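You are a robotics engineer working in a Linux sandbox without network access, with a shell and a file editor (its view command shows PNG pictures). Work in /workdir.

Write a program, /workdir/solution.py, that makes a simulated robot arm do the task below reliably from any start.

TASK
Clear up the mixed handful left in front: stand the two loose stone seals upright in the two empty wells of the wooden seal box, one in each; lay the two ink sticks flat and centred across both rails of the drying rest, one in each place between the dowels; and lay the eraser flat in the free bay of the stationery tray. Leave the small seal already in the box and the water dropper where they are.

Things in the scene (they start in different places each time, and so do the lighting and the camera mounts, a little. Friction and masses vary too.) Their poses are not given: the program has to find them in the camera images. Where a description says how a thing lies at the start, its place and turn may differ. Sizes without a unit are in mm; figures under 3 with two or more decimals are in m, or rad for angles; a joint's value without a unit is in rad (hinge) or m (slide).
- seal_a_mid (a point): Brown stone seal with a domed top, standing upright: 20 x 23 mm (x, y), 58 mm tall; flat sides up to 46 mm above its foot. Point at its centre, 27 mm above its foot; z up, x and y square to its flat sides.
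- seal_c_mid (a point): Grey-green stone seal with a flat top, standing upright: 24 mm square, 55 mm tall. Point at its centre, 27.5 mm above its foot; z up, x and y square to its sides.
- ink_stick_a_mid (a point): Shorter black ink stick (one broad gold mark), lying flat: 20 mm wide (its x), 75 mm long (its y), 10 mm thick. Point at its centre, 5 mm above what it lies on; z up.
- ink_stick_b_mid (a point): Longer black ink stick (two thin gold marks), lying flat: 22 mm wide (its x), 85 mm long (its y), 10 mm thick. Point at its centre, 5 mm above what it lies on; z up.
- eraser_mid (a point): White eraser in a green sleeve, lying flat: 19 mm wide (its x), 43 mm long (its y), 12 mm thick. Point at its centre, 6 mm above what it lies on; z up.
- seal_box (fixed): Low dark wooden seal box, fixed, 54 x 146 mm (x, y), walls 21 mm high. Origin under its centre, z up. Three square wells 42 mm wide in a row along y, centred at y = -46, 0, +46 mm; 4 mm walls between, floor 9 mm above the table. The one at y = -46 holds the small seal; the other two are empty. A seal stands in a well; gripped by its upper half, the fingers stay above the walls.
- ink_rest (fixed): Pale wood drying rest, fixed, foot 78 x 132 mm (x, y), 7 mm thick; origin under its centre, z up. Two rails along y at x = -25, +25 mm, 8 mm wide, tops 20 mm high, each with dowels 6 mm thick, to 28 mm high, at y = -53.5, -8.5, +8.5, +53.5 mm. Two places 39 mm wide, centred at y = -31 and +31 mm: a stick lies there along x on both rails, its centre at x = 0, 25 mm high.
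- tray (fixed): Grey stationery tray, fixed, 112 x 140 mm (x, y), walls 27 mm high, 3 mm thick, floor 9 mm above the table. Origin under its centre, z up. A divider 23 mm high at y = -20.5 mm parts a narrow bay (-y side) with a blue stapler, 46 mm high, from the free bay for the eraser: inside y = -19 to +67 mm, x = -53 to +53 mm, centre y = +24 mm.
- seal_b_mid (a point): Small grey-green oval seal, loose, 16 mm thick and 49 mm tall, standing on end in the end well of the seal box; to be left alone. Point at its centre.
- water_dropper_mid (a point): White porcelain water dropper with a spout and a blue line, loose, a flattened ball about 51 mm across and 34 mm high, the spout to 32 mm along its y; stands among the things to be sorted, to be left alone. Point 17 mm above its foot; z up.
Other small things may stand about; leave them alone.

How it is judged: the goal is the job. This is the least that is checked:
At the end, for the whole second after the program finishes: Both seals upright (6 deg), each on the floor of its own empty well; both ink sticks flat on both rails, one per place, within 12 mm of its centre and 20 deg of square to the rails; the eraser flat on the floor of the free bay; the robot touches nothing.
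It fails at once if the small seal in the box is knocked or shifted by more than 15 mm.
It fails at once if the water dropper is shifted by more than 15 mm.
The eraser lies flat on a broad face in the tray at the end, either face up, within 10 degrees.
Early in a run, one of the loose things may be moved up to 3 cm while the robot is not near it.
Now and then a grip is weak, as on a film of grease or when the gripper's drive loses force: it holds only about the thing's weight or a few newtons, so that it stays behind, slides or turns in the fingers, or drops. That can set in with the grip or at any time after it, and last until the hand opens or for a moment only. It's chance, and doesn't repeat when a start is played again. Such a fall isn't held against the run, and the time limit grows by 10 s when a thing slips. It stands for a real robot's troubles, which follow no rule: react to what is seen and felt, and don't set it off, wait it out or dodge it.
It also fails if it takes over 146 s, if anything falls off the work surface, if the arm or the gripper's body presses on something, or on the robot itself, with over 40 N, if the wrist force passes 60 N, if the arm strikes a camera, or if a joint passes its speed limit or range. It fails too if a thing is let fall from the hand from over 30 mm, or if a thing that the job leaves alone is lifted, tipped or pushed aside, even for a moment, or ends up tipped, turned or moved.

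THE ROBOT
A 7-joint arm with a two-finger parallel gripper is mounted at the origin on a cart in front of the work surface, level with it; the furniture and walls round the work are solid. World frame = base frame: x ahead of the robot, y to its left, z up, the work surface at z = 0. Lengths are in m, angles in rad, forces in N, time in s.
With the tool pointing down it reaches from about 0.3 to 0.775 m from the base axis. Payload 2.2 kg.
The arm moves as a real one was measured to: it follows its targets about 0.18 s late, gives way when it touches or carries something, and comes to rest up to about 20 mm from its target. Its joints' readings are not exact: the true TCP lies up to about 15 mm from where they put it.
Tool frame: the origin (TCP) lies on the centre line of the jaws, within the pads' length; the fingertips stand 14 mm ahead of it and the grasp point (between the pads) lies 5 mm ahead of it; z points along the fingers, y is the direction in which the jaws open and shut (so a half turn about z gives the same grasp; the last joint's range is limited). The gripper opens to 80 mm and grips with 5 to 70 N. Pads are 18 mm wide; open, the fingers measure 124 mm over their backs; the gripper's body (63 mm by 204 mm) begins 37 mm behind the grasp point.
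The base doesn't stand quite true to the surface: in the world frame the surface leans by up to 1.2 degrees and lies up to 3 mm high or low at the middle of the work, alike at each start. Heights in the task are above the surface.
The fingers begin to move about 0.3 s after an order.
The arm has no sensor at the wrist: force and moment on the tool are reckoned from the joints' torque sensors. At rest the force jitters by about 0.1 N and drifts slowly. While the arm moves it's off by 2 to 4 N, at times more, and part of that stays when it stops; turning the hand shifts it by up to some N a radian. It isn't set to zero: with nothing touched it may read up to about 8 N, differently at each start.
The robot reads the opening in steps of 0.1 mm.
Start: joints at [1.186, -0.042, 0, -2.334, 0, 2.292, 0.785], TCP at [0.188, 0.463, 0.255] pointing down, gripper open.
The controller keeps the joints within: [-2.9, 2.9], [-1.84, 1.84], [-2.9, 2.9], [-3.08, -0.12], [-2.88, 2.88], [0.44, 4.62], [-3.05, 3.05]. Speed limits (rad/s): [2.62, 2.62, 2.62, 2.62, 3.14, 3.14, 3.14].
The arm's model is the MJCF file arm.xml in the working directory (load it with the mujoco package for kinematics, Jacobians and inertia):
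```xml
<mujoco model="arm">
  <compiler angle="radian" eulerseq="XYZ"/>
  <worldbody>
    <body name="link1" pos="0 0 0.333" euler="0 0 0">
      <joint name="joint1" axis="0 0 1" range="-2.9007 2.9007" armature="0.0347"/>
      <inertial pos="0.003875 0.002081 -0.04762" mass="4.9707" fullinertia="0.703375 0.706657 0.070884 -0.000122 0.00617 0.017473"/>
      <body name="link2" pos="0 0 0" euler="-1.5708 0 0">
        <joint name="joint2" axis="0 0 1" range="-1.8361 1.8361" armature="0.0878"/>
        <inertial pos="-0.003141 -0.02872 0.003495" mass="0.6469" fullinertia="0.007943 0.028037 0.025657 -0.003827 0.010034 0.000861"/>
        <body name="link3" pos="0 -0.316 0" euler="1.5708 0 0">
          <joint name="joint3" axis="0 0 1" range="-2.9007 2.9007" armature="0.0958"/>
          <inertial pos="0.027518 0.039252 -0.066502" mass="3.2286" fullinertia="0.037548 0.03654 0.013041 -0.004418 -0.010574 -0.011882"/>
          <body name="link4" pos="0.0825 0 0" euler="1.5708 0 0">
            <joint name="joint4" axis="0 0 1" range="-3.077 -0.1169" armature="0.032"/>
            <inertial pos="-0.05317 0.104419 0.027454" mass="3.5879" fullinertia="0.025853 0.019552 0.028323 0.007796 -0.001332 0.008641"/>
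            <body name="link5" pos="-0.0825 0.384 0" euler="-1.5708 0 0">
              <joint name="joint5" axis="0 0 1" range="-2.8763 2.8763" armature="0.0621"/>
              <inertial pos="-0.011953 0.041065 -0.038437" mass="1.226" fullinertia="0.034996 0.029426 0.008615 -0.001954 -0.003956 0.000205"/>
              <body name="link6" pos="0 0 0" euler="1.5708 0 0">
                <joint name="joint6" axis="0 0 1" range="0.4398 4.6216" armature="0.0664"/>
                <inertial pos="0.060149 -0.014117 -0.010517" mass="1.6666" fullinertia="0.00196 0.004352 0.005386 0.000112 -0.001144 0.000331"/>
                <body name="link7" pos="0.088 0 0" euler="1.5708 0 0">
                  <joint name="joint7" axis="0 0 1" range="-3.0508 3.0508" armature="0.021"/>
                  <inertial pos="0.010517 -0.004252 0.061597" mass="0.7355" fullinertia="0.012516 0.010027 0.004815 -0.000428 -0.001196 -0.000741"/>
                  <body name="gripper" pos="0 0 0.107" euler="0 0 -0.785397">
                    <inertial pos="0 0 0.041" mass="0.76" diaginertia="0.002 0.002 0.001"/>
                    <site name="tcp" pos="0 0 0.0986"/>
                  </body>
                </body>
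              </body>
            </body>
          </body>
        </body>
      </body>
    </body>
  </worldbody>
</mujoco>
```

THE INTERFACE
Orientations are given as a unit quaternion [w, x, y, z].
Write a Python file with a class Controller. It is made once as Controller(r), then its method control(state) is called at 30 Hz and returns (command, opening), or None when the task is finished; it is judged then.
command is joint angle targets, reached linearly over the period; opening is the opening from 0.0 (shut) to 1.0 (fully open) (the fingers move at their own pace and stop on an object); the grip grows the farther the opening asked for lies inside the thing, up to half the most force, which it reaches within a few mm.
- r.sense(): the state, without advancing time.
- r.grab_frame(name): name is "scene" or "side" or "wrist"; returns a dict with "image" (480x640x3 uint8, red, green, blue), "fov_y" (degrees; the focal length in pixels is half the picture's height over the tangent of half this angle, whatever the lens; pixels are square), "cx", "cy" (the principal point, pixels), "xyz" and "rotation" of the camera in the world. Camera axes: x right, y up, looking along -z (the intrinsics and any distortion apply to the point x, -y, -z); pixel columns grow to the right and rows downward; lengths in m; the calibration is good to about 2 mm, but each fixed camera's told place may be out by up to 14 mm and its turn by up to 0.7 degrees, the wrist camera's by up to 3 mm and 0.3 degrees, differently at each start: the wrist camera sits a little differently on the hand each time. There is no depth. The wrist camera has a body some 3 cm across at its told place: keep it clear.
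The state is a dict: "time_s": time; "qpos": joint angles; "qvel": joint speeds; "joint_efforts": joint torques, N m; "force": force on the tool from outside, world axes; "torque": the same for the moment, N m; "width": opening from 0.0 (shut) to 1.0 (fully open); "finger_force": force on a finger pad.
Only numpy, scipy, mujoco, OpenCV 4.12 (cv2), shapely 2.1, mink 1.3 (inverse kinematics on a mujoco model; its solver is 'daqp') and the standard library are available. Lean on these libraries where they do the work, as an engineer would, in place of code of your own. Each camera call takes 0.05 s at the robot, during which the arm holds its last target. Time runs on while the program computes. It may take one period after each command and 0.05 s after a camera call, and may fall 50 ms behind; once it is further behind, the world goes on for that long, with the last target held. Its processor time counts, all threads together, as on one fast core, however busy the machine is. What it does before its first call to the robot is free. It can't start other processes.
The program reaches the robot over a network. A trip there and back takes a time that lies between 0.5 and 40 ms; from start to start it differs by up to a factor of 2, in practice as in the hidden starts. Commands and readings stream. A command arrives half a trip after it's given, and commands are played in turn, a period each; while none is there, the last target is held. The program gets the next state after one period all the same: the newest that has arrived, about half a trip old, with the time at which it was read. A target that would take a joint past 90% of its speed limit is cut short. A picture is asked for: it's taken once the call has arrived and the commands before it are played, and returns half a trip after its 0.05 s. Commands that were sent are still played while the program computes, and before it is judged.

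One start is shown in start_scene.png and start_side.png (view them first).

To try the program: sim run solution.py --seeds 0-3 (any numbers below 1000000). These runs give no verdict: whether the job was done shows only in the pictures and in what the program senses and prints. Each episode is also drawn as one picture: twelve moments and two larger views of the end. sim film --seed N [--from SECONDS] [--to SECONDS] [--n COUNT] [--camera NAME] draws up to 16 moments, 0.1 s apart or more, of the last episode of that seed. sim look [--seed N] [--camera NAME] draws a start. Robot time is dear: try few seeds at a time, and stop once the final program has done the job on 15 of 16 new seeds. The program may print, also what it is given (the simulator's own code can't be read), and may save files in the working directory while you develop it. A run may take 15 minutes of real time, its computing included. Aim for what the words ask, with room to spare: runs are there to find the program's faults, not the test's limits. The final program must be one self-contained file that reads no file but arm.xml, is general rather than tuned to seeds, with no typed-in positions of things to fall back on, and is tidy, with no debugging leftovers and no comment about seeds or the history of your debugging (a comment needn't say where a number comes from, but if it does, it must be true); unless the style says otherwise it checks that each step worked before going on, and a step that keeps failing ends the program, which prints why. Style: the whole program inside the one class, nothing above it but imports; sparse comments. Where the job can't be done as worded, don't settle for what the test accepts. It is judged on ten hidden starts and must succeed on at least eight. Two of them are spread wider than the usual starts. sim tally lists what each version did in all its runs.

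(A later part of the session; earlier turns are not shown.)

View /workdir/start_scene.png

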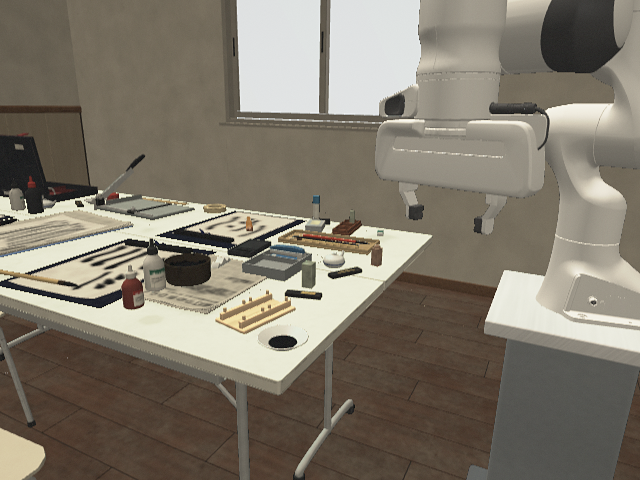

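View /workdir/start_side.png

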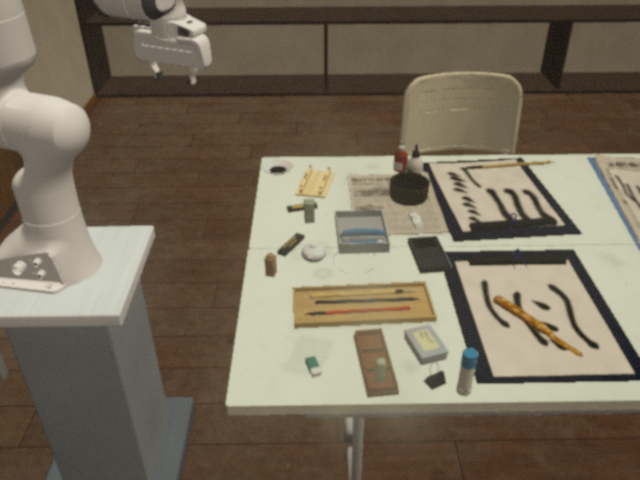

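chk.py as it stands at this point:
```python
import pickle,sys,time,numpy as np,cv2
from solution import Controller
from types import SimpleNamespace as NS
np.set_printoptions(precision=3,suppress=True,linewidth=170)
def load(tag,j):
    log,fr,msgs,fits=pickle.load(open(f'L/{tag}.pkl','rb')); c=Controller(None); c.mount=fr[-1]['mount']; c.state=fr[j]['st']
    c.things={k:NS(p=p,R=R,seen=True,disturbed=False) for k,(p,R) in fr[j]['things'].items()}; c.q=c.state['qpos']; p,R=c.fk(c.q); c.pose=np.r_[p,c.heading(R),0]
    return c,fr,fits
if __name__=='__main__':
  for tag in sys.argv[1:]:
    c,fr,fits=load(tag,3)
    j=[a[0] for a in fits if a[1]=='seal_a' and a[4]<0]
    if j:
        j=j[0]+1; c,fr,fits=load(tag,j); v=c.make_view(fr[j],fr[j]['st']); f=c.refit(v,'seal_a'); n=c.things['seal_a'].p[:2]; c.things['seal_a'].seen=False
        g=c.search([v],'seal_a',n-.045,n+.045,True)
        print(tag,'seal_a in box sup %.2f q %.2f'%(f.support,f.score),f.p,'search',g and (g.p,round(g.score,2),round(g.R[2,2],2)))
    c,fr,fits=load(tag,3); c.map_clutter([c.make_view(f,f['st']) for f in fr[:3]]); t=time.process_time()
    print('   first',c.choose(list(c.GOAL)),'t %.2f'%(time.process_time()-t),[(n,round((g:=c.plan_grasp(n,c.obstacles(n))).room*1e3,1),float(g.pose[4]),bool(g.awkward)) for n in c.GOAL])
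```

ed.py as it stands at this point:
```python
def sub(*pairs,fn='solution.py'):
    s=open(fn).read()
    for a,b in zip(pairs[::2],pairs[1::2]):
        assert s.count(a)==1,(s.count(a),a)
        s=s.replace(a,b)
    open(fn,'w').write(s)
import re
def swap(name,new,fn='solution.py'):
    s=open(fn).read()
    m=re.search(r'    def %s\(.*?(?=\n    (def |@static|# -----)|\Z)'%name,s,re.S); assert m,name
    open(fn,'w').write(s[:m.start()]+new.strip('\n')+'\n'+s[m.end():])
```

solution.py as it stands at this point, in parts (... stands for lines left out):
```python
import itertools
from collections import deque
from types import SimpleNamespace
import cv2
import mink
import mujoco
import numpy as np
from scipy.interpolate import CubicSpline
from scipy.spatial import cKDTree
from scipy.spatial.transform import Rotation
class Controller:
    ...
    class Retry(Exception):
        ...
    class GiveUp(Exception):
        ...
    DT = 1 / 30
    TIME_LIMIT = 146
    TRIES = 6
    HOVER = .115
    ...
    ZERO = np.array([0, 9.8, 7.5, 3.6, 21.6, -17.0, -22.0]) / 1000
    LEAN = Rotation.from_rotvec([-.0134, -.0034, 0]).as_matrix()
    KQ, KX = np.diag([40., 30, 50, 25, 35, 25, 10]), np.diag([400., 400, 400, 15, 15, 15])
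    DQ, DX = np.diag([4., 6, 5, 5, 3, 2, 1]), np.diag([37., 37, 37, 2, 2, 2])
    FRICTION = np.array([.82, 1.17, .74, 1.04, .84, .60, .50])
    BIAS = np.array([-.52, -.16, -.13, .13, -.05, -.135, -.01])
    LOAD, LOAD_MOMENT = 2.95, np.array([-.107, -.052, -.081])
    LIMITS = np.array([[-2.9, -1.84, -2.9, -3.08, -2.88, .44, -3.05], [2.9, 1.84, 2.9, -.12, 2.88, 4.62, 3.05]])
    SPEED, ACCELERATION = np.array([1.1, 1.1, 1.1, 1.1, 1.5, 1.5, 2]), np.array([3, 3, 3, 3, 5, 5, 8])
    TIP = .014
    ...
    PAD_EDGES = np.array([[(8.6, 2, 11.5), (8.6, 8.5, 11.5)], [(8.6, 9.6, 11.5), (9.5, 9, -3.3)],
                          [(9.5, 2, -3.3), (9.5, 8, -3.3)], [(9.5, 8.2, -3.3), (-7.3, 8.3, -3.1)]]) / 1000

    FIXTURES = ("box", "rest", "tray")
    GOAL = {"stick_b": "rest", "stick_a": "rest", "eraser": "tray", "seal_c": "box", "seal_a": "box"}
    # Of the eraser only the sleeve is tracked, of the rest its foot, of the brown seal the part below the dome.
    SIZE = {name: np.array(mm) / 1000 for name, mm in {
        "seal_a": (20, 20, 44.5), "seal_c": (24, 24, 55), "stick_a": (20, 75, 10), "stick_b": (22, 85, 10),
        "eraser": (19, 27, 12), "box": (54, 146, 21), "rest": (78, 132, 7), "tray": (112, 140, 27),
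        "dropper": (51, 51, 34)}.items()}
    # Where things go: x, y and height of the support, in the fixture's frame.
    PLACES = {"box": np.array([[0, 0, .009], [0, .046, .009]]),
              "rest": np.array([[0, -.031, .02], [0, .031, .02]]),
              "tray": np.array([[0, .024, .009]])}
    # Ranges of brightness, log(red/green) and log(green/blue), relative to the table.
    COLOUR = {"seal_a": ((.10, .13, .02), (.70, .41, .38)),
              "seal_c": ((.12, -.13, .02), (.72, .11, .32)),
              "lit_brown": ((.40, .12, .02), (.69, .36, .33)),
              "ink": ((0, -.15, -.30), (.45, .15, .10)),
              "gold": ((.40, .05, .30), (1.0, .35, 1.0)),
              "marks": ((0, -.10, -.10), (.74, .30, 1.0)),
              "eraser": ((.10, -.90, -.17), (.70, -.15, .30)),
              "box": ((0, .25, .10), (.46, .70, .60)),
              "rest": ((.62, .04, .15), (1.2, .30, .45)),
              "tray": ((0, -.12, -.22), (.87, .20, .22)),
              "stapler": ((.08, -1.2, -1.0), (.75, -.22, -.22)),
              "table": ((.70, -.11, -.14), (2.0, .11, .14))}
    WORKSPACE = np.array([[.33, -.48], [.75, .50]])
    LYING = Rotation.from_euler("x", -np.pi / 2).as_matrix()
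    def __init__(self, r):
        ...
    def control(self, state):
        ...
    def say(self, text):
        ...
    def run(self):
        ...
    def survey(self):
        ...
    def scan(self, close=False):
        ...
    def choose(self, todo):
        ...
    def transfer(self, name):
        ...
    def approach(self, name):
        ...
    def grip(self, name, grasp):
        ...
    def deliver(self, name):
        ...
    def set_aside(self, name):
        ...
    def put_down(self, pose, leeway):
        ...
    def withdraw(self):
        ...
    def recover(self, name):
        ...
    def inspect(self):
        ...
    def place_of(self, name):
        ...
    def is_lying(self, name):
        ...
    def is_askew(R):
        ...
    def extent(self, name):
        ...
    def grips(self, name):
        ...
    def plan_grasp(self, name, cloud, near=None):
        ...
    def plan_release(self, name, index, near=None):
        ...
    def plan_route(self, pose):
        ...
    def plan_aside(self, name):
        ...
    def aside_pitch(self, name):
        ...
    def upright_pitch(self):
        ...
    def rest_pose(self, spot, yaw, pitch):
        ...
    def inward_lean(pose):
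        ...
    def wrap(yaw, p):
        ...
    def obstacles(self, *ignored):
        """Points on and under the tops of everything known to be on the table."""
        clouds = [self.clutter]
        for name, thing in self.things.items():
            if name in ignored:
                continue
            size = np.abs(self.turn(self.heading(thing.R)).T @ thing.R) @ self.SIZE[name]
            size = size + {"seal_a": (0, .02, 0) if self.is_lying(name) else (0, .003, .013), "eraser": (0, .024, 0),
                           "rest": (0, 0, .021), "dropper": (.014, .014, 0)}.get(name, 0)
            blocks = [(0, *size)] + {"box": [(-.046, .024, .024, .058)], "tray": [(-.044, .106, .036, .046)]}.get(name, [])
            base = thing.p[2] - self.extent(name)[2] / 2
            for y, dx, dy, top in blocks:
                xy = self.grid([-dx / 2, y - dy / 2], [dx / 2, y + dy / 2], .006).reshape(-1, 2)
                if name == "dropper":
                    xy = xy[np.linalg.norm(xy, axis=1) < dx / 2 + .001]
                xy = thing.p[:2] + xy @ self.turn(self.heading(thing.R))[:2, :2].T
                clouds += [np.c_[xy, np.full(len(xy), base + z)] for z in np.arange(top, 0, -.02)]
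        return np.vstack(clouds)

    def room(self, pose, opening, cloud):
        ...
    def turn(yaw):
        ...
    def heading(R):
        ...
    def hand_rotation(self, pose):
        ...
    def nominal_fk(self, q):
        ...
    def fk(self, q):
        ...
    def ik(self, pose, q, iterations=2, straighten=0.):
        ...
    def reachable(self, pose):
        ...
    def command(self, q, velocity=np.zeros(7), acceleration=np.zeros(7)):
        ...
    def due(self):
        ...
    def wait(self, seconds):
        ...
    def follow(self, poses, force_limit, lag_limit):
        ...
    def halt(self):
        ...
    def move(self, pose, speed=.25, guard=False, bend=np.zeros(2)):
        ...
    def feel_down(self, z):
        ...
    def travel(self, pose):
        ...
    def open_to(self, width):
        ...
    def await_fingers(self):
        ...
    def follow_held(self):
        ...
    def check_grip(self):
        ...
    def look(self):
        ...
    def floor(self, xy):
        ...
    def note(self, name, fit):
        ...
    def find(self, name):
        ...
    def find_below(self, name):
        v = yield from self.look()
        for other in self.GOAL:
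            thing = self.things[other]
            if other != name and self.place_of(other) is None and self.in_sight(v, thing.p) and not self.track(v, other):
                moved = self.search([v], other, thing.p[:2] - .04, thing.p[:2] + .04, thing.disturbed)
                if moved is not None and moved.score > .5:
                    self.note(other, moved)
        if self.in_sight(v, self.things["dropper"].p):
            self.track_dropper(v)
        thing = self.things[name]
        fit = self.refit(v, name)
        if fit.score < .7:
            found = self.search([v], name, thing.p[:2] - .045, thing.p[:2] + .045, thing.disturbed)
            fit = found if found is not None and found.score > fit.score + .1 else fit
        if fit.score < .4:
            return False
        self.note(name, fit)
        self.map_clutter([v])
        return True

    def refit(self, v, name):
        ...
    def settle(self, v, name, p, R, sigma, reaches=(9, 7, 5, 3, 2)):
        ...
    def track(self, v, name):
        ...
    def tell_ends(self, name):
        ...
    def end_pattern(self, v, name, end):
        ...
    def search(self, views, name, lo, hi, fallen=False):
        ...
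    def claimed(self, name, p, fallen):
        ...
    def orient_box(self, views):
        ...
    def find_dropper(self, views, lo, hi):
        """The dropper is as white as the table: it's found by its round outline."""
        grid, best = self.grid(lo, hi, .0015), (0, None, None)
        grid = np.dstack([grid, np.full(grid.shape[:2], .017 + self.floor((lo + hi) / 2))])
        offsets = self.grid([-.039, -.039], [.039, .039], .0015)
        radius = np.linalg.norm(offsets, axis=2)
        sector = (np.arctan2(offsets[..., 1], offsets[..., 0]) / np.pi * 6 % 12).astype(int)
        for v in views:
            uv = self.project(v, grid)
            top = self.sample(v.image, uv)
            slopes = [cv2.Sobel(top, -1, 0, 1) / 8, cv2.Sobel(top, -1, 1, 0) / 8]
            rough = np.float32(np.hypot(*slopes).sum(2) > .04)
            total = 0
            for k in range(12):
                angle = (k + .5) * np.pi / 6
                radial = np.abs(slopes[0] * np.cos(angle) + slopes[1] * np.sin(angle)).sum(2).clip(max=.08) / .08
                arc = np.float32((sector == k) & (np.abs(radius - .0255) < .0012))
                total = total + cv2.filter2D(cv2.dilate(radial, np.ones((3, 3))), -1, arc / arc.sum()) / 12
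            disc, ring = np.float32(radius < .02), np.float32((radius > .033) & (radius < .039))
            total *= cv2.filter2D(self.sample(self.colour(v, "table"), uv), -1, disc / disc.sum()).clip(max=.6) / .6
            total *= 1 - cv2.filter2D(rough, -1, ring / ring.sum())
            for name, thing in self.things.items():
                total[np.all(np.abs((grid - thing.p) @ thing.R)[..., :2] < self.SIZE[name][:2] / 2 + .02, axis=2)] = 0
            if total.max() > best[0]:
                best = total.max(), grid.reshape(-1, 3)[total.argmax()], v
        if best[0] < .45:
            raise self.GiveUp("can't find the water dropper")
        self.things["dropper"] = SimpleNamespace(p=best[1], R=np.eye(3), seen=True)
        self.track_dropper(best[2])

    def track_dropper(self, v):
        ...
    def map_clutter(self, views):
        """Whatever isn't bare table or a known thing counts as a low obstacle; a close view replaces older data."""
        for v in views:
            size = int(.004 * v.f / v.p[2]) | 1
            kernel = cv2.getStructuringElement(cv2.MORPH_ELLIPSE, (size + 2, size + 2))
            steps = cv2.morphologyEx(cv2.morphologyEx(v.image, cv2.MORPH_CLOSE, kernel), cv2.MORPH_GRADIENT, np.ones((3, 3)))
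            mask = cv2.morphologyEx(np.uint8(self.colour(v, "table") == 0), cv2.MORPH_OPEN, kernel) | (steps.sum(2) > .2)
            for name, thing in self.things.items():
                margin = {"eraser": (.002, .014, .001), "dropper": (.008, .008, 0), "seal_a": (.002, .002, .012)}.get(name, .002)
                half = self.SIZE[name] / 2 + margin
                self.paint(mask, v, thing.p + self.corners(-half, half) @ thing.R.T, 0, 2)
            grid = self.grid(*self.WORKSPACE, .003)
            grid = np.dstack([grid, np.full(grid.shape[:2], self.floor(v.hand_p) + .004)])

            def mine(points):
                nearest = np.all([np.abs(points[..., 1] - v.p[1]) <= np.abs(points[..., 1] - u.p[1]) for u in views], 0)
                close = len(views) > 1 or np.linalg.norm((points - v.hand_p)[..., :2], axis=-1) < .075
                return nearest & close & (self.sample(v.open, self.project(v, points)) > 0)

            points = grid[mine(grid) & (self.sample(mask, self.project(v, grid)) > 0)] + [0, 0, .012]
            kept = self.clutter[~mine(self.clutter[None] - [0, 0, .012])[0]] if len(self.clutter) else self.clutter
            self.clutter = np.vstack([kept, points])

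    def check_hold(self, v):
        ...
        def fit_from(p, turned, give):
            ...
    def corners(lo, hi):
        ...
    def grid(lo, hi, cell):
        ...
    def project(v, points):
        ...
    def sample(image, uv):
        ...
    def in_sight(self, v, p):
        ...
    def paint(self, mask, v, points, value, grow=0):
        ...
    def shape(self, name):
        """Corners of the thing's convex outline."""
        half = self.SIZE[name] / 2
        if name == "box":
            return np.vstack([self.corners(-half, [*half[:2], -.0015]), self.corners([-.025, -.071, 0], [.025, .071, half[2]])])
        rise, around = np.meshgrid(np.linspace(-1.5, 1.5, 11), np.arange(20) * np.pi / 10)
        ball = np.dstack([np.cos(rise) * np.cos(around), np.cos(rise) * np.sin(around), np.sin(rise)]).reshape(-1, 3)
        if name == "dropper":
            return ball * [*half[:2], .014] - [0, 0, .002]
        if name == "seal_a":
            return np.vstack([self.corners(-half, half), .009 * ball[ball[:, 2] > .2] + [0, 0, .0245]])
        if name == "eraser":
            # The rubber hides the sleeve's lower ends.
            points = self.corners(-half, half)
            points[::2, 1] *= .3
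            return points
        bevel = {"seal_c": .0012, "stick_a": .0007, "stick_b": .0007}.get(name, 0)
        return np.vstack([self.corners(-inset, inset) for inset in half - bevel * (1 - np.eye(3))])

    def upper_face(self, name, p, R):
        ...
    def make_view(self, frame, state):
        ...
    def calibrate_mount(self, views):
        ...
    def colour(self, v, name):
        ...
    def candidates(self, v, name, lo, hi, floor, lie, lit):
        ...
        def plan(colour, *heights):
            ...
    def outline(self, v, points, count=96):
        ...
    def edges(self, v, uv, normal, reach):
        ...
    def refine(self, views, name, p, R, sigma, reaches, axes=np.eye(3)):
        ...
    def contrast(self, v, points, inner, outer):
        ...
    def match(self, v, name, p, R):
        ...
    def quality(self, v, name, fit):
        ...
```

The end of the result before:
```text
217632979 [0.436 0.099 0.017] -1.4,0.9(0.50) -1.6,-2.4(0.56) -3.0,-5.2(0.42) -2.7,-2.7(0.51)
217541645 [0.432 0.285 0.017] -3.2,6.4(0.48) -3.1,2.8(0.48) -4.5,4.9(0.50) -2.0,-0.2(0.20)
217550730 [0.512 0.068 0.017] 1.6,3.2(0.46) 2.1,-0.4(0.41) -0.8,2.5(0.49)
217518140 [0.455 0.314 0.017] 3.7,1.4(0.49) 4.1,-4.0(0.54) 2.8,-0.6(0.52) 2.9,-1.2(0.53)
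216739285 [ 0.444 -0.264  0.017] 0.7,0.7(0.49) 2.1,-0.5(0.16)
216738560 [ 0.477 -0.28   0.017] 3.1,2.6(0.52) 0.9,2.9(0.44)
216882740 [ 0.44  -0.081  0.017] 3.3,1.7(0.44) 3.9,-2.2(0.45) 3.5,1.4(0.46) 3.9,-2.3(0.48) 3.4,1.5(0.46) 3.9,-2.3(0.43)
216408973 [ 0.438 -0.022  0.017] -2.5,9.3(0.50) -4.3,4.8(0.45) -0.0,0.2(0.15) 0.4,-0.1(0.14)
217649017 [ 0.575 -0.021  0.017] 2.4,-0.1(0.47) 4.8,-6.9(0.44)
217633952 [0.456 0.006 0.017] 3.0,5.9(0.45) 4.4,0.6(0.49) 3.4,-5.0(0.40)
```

```bash
cd /workdir; cat > drp2.py <<'E'
from chk import *
W=[]
for tag in ('217632979','217541645','217518140','216882740','216408973'):
    c,fr,fits=load(tag,3); c.things.pop('dropper'); c.find_dropper([c.make_view(f,f['st']) for f in fr[:3]],*c.WORKSPACE); d0=c.things['dropper'].p; r=[]
    for f in fr:
        v=c.make_view(f,f['st'])
        if f['held'] is None and c.in_sight(v,d0):
            g=c.refine([v],'dropper',d0,np.eye(3),[.004,.004,0,0,0,0],(9,7,5,3,2)); u=c.project(v,d0); s=int(.045*v.f/((d0-v.p)@v.R[:,2])); k=200/s
            im=cv2.resize(cv2.getRectSubPix(f['image'],(2*s,2*s),tuple(u))[...,::-1],(400,400),interpolation=cv2.INTER_CUBIC)
            for w in c.outline(v,g.p+c.shapes['dropper'])[1]: cv2.circle(im,tuple(((w-u)*k+200).astype(int)),1,(255,0,255),-1)
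            r.append(im)
    W.append(np.vstack(r[:4]))
cv2.imwrite('m.png',np.hstack(W))
E
python drp2.py
```

View /workdir/m.png

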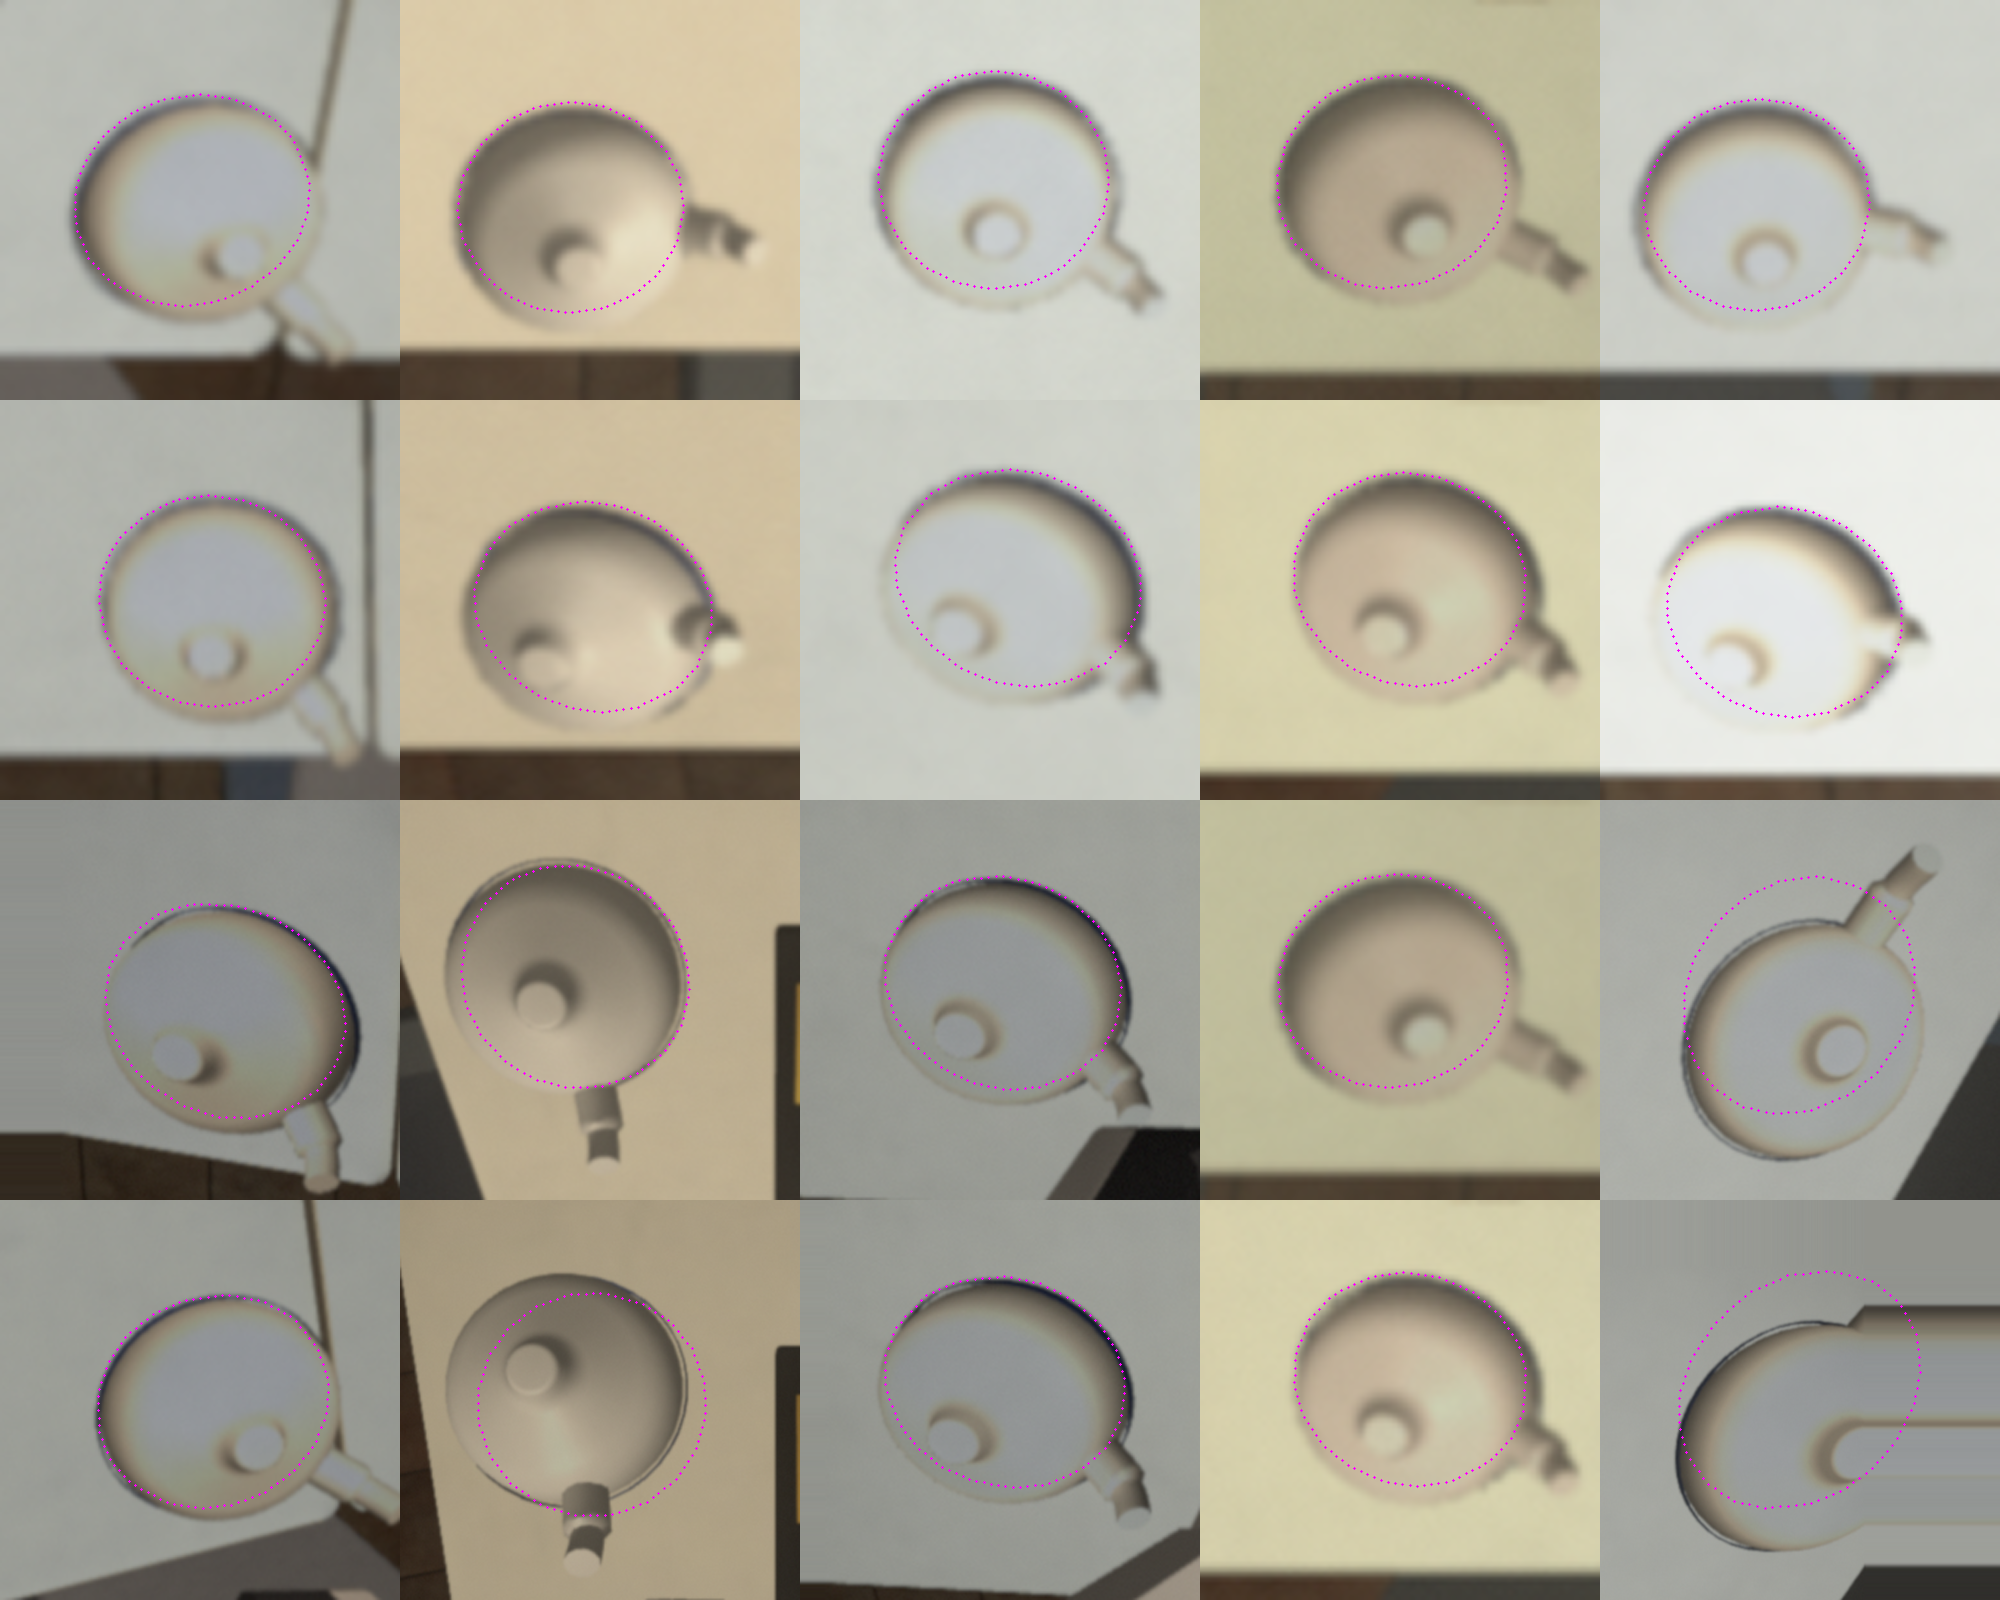

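```bash
cd /workdir; cat > drp3.py <<'E'
from chk import *
D=[]
for tag in ('217632979','217541645','217550730','217518140','216739285','216882740','216408973','217649017','217633952'):
    c,fr,fits=load(tag,3); d0=c.things['dropper'].p
    V=[v for f in fr if f['held'] is None and c.in_sight(v:=c.make_view(f,f['st']),d0)][:4]; D.append((d0,V))
ball=(c.shapes['dropper']+[0,0,.002])/[.0255,.0255,.014]
for r in (.0265,.027,.0275):
  for h in (.013,.015,.017):
    o=[]
    for z in (.014,.016,.018,.02):
        c.shapes['dropper']=ball*[r,r,h]
        o.append(np.mean([c.refine(V,'dropper',np.r_[d[:2],z],np.eye(3),[.006,.006,0,0,0,0],(14,10,7,5,3,2)).support for d,V in D]))
    print(r,h,np.array(o))
E
python drp3.py
```

```text
0.0265 0.013 [0.415 0.434 0.435 0.422]
0.0265 0.015 [0.446 0.451 0.444 0.444]
0.0265 0.017 [0.474 0.491 0.473 0.437]
0.027 0.013 [0.419 0.441 0.448 0.426]
0.027 0.015 [0.458 0.495 0.469 0.423]
0.027 0.017 [0.527 0.529 0.452 0.413]
0.0275 0.013 [0.517 0.503 0.474 0.44 ]
0.0275 0.015 [0.575 0.512 0.452 0.422]
0.0275 0.017 [0.627 0.521 0.423 0.389]
```

```bash
cd /workdir; sed -i 's/(.0265,.027,.0275)/(.0275,.028,.0285)/; s/(.013,.015,.017)/(.015,.017,.019)/; s/(.014,.016,.018,.02)/(.011,.0125,.014,.0155)/' drp3.py; python drp3.py
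```

```text
0.0275 0.015 [0.568 0.597 0.575 0.539]
0.0275 0.017 [0.637 0.689 0.627 0.552]
0.0275 0.019 [0.725 0.723 0.636 0.519]
0.028 0.015 [0.754 0.752 0.668 0.549]
0.028 0.017 [0.811 0.782 0.663 0.525]
0.028 0.019 [0.808 0.747 0.61  0.498]
0.0285 0.015 [0.796 0.757 0.643 0.516]
0.0285 0.017 [0.789 0.728 0.602 0.491]
0.0285 0.019 [0.737 0.658 0.559 0.47 ]
```

```bash
cd /workdir; python - <<'E'
from ed import sub,swap
sub('"dropper": (51, 51, 34)','"dropper": (56, 56, 34)',
'return ball * [*half[:2], .014] - [0, 0, .002]','return ball * half - [0, 0, .0055]',
'np.abs(radius - .0255)','np.abs(radius - .0275)',
'''            size = size + {"seal_a": (0, .02, 0) if self.is_lying(name) else (0, .003, .013), "eraser": (0, .024, 0),
                           "rest": (0, 0, .021), "dropper": (.014, .014, 0)}.get(name, 0)
            blocks = [(0, *size)] + {"box": [(-.046, .024, .024, .058)], "tray": [(-.044, .106, .036, .046)]}.get(name, [])
''','''            size = size + {"seal_a": (0, .02, 0) if self.is_lying(name) else (0, .003, .013), "eraser": (0, .024, 0),
                           "rest": (0, 0, .021)}.get(name, 0)
            blocks = [(0, *size), *self.FITTINGS.get(name, ())]
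''',
'''                if name == "dropper":
                    xy = xy[np.linalg.norm(xy, axis=1) < dx / 2 + .001]
''','''                if name == "dropper" and y == 0:
                    xy *= np.minimum(1, dx / 2 / np.linalg.norm(xy + 1e-9, axis=1, keepdims=True))
''',
'''    # Where things go:''','''    # The small seal, the stapler and the spout: y of the centre, size in x and y, and height.
    FITTINGS = {"box": [(-.046, .024, .024, .058)], "tray": [(-.044, .106, .036, .046)], "dropper": [(.032, .016, .018, .034)]}
    # Where things go:''',
'''R=np.eye(3), seen=True)
        self.track_dropper(best[2])
''','''R=np.eye(3), seen=True, spout=0)
        self.track_dropper([v for v in views if v is best[2] or self.in_sight(v, best[1])])
''')
swap('track_dropper','''
    def track_dropper(self, views):
        """Refines the dropper's place, and adds up the evidence for where its spout points."""
        dropper = self.things["dropper"]
        fit = self.refine(views, "dropper", dropper.p, dropper.R, [.005, .005, 0, 0, 0, 0], (12, 9, 6, 4, 2))
        if fit.support > .5:
            dropper.p = fit.p
        turns = np.array([self.turn(yaw) for yaw in np.radians(np.arange(0, 360, 5))])
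        strip = self.grid([-.012, .031], [.012, .038], .001).reshape(-1, 2)
        points = dropper.p + np.einsum("kij,nj->kni", turns, np.c_[strip, .8 * (strip[:, 1] - .023)])
        spout, beside = np.abs(strip[:, 0]) < .005, np.abs(strip[:, 0]) > .007
        for v in views:
            slope = cv2.morphologyEx(v.image, cv2.MORPH_GRADIENT, np.ones((3, 3))).sum(2).clip(max=.2)
            slope = self.sample(slope, self.project(v, points))
            dropper.spout = dropper.spout + slope[:, spout].mean(1) - slope[:, beside].mean(1)
        dropper.R = turns[dropper.spout.argmax()]
''')
sub('self.track_dropper(v)','self.track_dropper([v])','"dropper": (.008, .008, 0)','"dropper": (.004, .004, 0)')
E
cat > drp2.py <<'E'
from chk import *
import glob,os
W=[]
for tag in [os.path.basename(f)[:-4] for f in sorted(glob.glob('L/*.pkl'))][2:]:
    c,fr,fits=load(tag,3); c.things.pop('dropper'); V=[c.make_view(f,f['st']) for f in fr[:3]]; c.find_dropper(V,*c.WORKSPACE); d=c.things['dropper']
    i=min(range(3),key=lambda i:abs(V[i].p[1]-d.p[1])); v=V[i]; u=c.project(v,d.p); s=50; k=2.8
    im=cv2.resize(cv2.getRectSubPix(fr[i]['image'],(2*s,2*s),tuple(u))[...,::-1],(280,280),interpolation=cv2.INTER_CUBIC)
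    for w in c.outline(v,d.p+c.shapes['dropper'])[1]: cv2.circle(im,tuple(((w-u)*k+140).astype(int)),1,(255,0,255),-1)
    for w in c.project(v,d.p+c.corners([-.008,.023,.014],[.008,.041,.014])@d.R.T): cv2.circle(im,tuple(((w-u)*k+140).astype(int)),2,(0,0,255),-1)
    W.append(im)
W+=[W[0]*0]*(-len(W)%6)
cv2.imwrite('m.png',np.vstack([np.hstack(W[i:i+6]) for i in range(0,len(W),6)]))
E
python drp2.py
```

View /workdir/m.png

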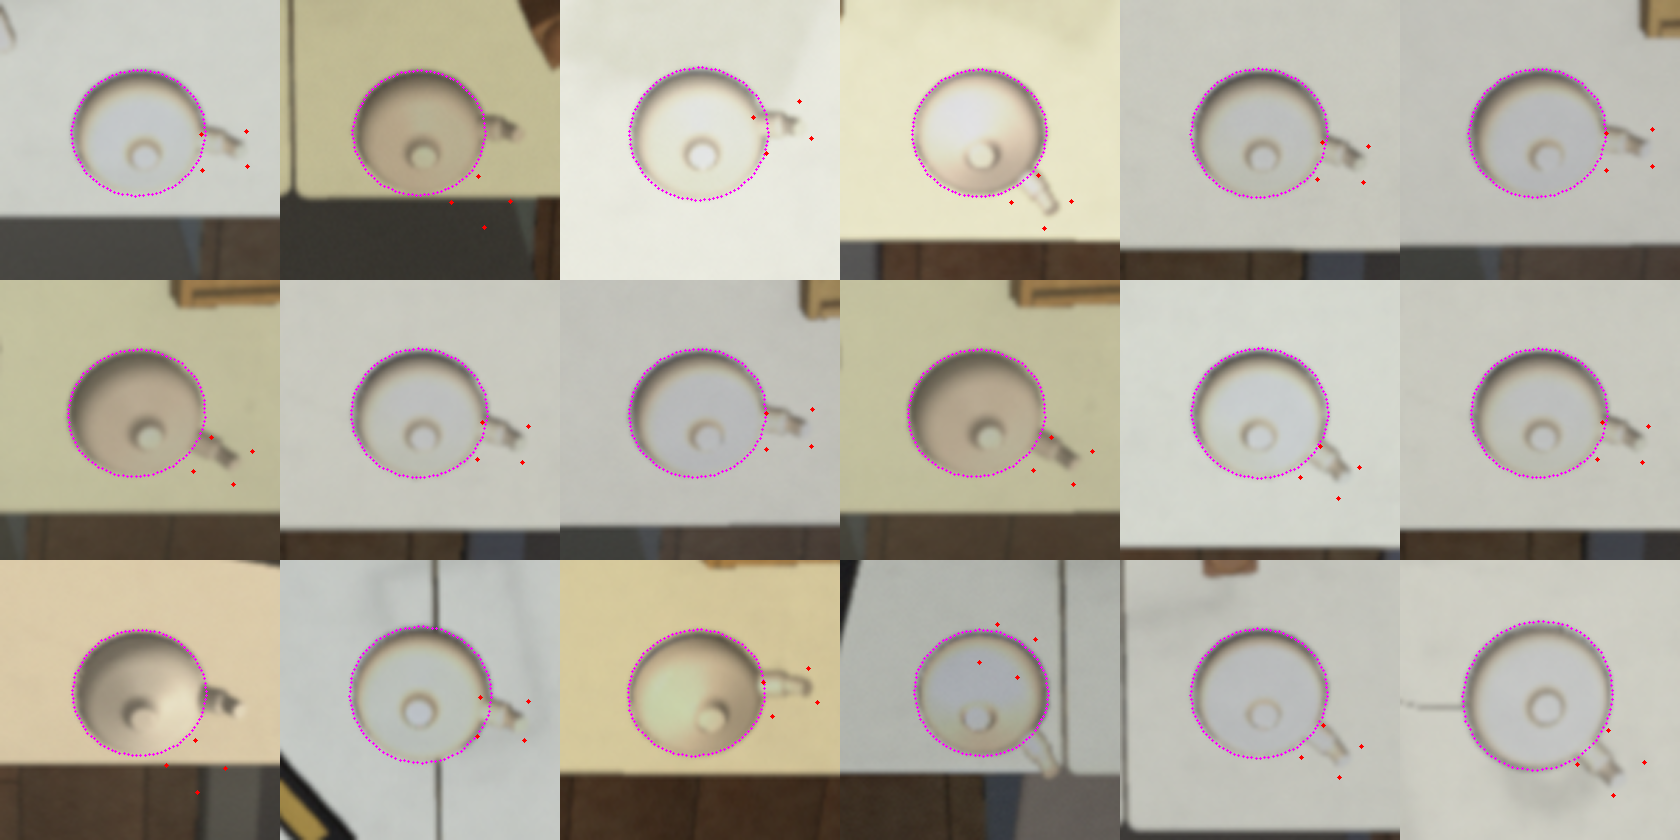

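```bash
cd /workdir; python - <<'E'
from ed import sub,swap
sub('''        spout, beside = np.abs(strip[:, 0]) < .005, np.abs(strip[:, 0]) > .007
''','''        lanes = np.abs(strip[:, 0]) < .005, strip[:, 0] < -.007, strip[:, 0] > .007
''','''            slope = self.sample(slope, self.project(v, points))
            dropper.spout = dropper.spout + slope[:, spout].mean(1) - slope[:, beside].mean(1)
''','''            slope[cv2.erode(v.tone[..., 0], np.ones((7, 7))) < .38] = 0
            self.paint(slope, v, dropper.p + self.shapes["dropper"], 0, 2)
            slope = self.sample(slope, self.project(v, points))
            spout, left, right = (slope[:, lane].mean(1) for lane in lanes)
            dropper.spout = dropper.spout + spout - np.maximum(left, right) / 2
''')
E
python drp2.py
```

View /workdir/m.png

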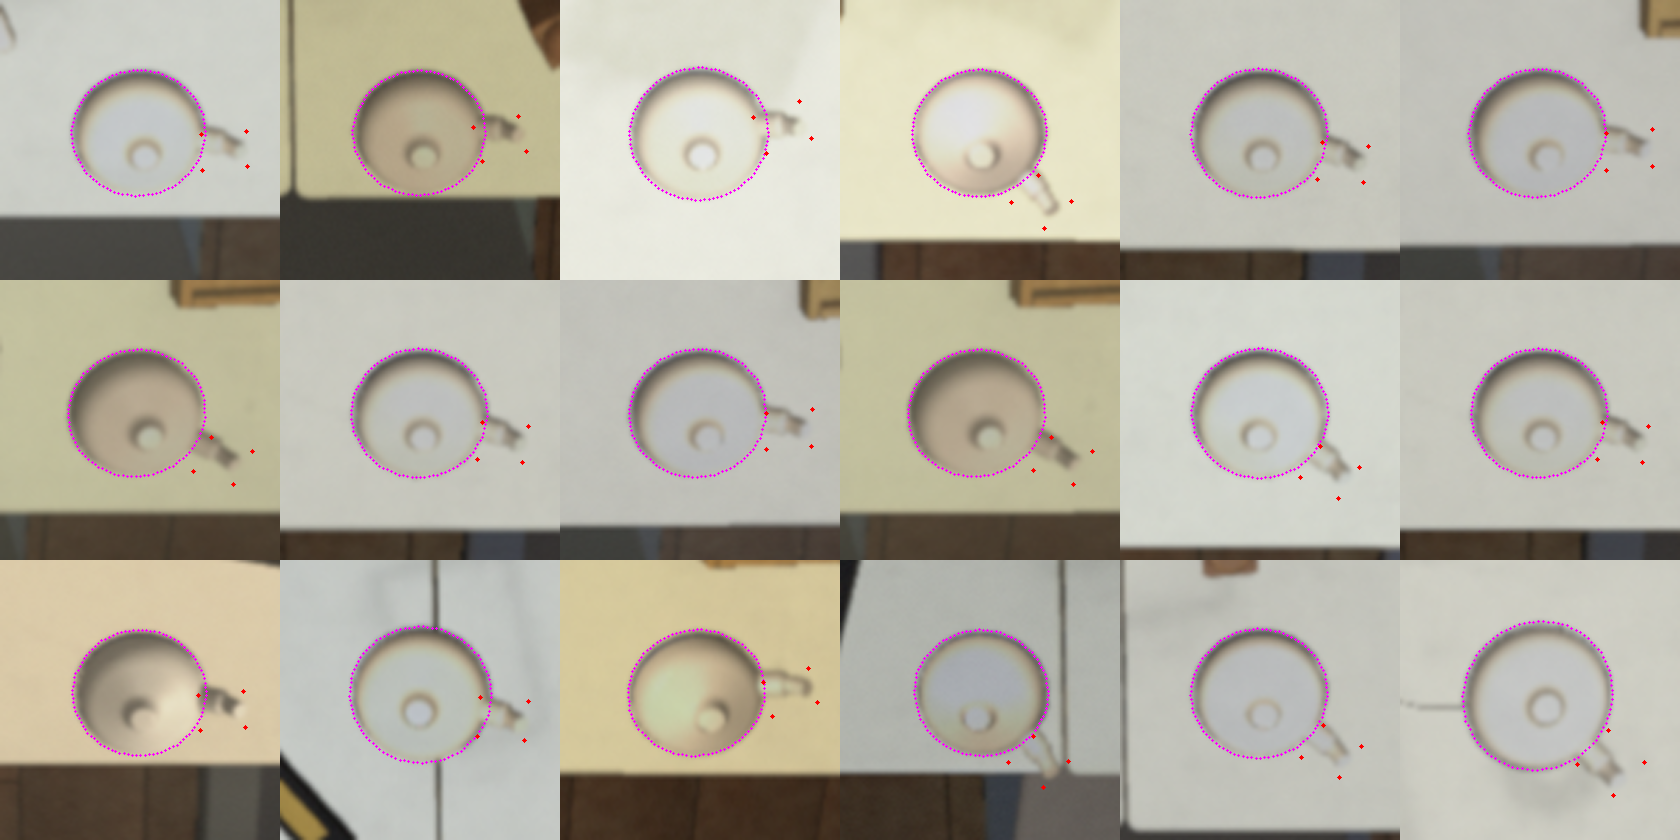

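```bash
cd /workdir; cat > exp2.py <<'E'

Dev = Controller
class Controller(Dev):
    plan=None; at=None
    def control(s,st):
        o=super().control(st)
        if o is None: return o
        if s.plan is None:
            s.rng=np.random.default_rng(int(abs(st['force'][0])*1e6)); s.plan={s.rng.choice(['seal_a','seal_c']),s.rng.choice(['stick_a','stick_b','eraser'])}
        if s.held is not None and s.held.name in s.plan:
            s.plan.remove(s.held.name); s.at=st['time_s']+s.rng.uniform(.5,2.6); s.w=st['width']+.06; s.say(f'   will drop {s.held.name} at {s.at:.1f}')
        if s.at and s.at<st['time_s']<s.at+.3: return o[0],s.w
        return o
E
cat solution.py devwrap.py exp2.py > dev.py; sim run dev.py --seeds 30-35 > out.txt; cat > f.sh <<'E'
grep -v "hold.*\[0. 0. 0.\]\|touch True at -\?[01]\.\|room 10.0.* 0\. *\]\| is in the\|drawn\|printed" out.txt
E
sh f.sh
```

```text
seed 30: ran (112.62 s, 3.48 s of it while the program computed)
  peaks (forces smoothed over 0.04 s; joint_speed as a share of its limit): {'wrist_N': 5.46, 'joint_speed': 0.64}
      11.6 s     will drop stick_b at 12.2
      13.1 s  stick_b: it slipped out of the fingers
      43.0 s     grip eraser room 6.0 open 33 pose [ 0.423 -0.057  0.016  1.077  0.   ]
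      57.1 s     will drop seal_a at 57.9
      58.8 s  seal_a: it slipped out of the fingers
      79.7 s     grip seal_a room 7.4 open 40 pose [ 0.454  0.098  0.02   2.049 -0.7  ]
      93.4 s  seal_a is not yet in the box
     111.2 s  done: everything seen in its place
       final stick_b [ -0.1 -32.4  21.5] 89.8
       final stick_a [ 0.2 30.  21.5] 90.0
       final eraser [ 0.2 24.6  1.5] 0.7
       final seal_c [-0.8 -0.1 26. ] 0.8
       final seal_a [ 0.8 45.7 20.7] 1.0
       log 218069101 mount [ 2.4  0.4 -1.4] delay 3.87
seed 31: ran (135.61 s, 5.88 s of it while the program computed)
  peaks (forces smoothed over 0.04 s; joint_speed as a share of its limit): {'wrist_N': 4.67, 'joint_speed': 0.63}
      14.2 s     will drop eraser at 16.0
      16.9 s  eraser: it slipped out of the fingers
      23.2 s     grip stick_b room 10.0 open 42 pose [ 0.449  0.269  0.018  1.184 -0.4  ]
      28.2 s  stick_b: it slipped out of the fingers
      45.9 s     grip stick_a room 8.6 open 40 pose [ 0.554  0.033  0.016 -1.306  0.   ]
      58.2 s     will drop seal_a at 60.7
      61.7 s  seal_a: it slipped out of the fingers
      74.2 s     touch True at 4.7 mm
      80.2 s     grip seal_a room -4.9 open 40 pose [ 0.577 -0.302  0.026  0.009  0.   ]
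      89.2 s     touch True at 11.5 mm
      93.1 s  seal_a is not yet in the box
      99.5 s     grip seal_a room 5.4 open 40 pose [ 0.523  0.034  0.02  -1.494  0.55 ]
     117.3 s     touch True at -2.5 mm
     121.6 s  seal_a is not yet in the box
     134.2 s  done: everything seen in its place
       final stick_b [  0.3 -31.8  21.5] 0.0
       final stick_a [-0.3 30.9 21.5] 89.9
       final eraser [ 4.6 22.9  1.5] 88.3
       final seal_c [ 0.6  0.  26. ] 0.5
       final seal_a [ 0.5 45.4 20.8] 0.3
       log 218125674 mount [-1.2 -1.4  0.2] delay 4.11
seed 32: ran (44.17 s, 4.43 s of it while the program computed)
  peaks (forces smoothed over 0.04 s; joint_speed as a share of its limit): {'wrist_N': 3.8, 'joint_speed': 0.41}
      22.9 s     grip eraser room 7.0 open 33 pose [0.473 0.259 0.016 0.112 0.   ]
      24.5 s     will drop eraser at 25.3
      26.2 s  eraser: it slipped out of the fingers
      40.0 s     grip eraser room 3.7 open 29 pose [ 0.511  0.263  0.019 -0.034 -0.7  ]
      42.5 s  eraser: the arm can't reach there
      42.5 s  stopped: can't put eraser down: the arm can't reach there
       final stick_b [  0.1 -30.9  21.5] 89.7
       final stick_a [-145.9  438.9    1.5] 34.0
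       final eraser [-127.   151.7   59.5] 89.1
       final seal_c [  26.5 -388.8   17. ] 21.0
       final seal_a [  11.7 -483.5   11.7] 48.3
       log 217962516 mount [0.2 1.  1.2] delay 4.29
seed 33: ran (104.16 s, 6.52 s of it while the program computed)
  peaks (forces smoothed over 0.04 s; joint_speed as a share of its limit): {'wrist_N': 9.76, 'joint_speed': 0.63}
      14.6 s     will drop stick_a at 17.2
      18.1 s     touch True at 6.9 mm
      20.6 s  stick_a is not yet in the rest
      23.5 s     grip eraser room 6.0 open 33 pose [ 0.425 -0.165  0.016 -1.142  0.   ]
      36.0 s     grip stick_b room 2.0 open 42 pose [0.455 0.314 0.016 1.122 0.   ]
      38.0 s  stick_b: it slipped out of the fingers
      40.9 s     grip stick_b room 2.0 open 42 pose [0.454 0.314 0.016 1.117 0.   ]
      46.2 s     touch True at 9.5 mm
      46.2 s  stick_b: it touched 9 mm too high
      60.4 s     touch True at 5.6 mm
      62.9 s  stick_b is not yet in the rest
      64.7 s     grip stick_b room 3.5 open 42 pose [0.651 0.053 0.045 0.015 0.   ]
      67.8 s     touch True at 9.3 mm
      67.8 s  stick_b: it touched 9 mm too high
      81.6 s     touch True at 9.9 mm
      81.6 s  stick_b: it touched 10 mm too high
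      95.3 s     touch True at 9.9 mm
      95.3 s  stick_b: it touched 10 mm too high
     102.7 s  stopped: stick_b isn't in place after 6 tries
       final stick_b [-111.2  -94.3    1.5] 88.8
       final stick_a [  1.2 -30.   28. ] 89.6
       final eraser [-0.  25.   1.5] 89.5
       final seal_c [-142.2  201.6   17. ] 6.9
       final seal_a [-98.3 387.2  11.7] 86.0
       log 218074121 mount [-2.   0.4 -0.8] delay 4.0
seed 34: ran (152.37 s, 5.94 s of it while the program computed)
  peaks (forces smoothed over 0.04 s; joint_speed as a share of its limit): {'wrist_N': 11.54, 'joint_speed': 0.64}
      16.9 s     touch False at -5.1 mm
      16.9 s  no contact felt at the support's height
      23.0 s     grip stick_a room 9.8 open 40 pose [0.538 0.184 0.016 1.724 0.   ]
      24.6 s     will drop stick_a at 26.5
      27.4 s  stick_a: it slipped out of the fingers
      32.9 s     grip eraser room -0.3 open 25 pose [ 0.429 -0.362  0.016  0.189  0.   ]
      46.9 s     will drop seal_a at 48.5
      49.4 s  seal_a: it slipped out of the fingers
      58.5 s     touch True at 28.0 mm
      58.5 s  seal_c: it touched 28 mm too high
      75.3 s     touch True at 29.7 mm
      75.3 s  seal_c: it touched 30 mm too high
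      92.3 s     touch True at 29.8 mm
      92.3 s  seal_c: it touched 30 mm too high
     109.1 s     touch True at 29.8 mm
     109.1 s  seal_c: it touched 30 mm too high
     125.9 s     touch True at 29.8 mm
     125.9 s  seal_c: it touched 30 mm too high
     142.8 s     touch True at 29.8 mm
     142.8 s  seal_c: it touched 30 mm too high
     150.9 s  stopped: seal_c isn't in place after 6 tries
       final stick_b [  0.6 -31.   21.5] 89.9
       final stick_a [ 0.3 35.6 21.5] 1.0
       final eraser [ 0.  24.   1.5] 0.3
       final seal_c [ -18.9 -149.3   17. ] 85.8
       final seal_a [ 0.2 -0.9 15.6] 57.9
       log 218248407 mount [2.2 2.  0.6] delay 4.25
seed 35: stopped at 146.01 s: out of time (146.01 s, 5.66 s of it while the program computed)
  peaks (forces smoothed over 0.04 s; joint_speed as a share of its limit): {'wrist_N': 4.73, 'joint_speed': 0.64}
      13.1 s     will drop stick_b at 14.0
      15.0 s  stick_b: it slipped out of the fingers
      61.1 s     grip stick_a room 4.6 open 30 pose [0.42  0.142 0.016 1.286 0.   ]
      75.0 s     will drop seal_c at 76.4
      77.4 s  seal_c: it slipped out of the fingers
      87.2 s  seal_c lies on its side; its ends match its top by 0.88 and 0.63
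      98.5 s  seal_c is not yet in the box
     109.6 s  seal_c lies on its side; its ends match its top by 0.80 and 0.68
     113.0 s     grip seal_c room 10.0 open 44 pose [ 0.482 -0.018  0.02  -2.356  0.55 ]
     128.0 s     touch True at 3.1 mm
     135.2 s  seal_c is not yet in the box
6 run
```

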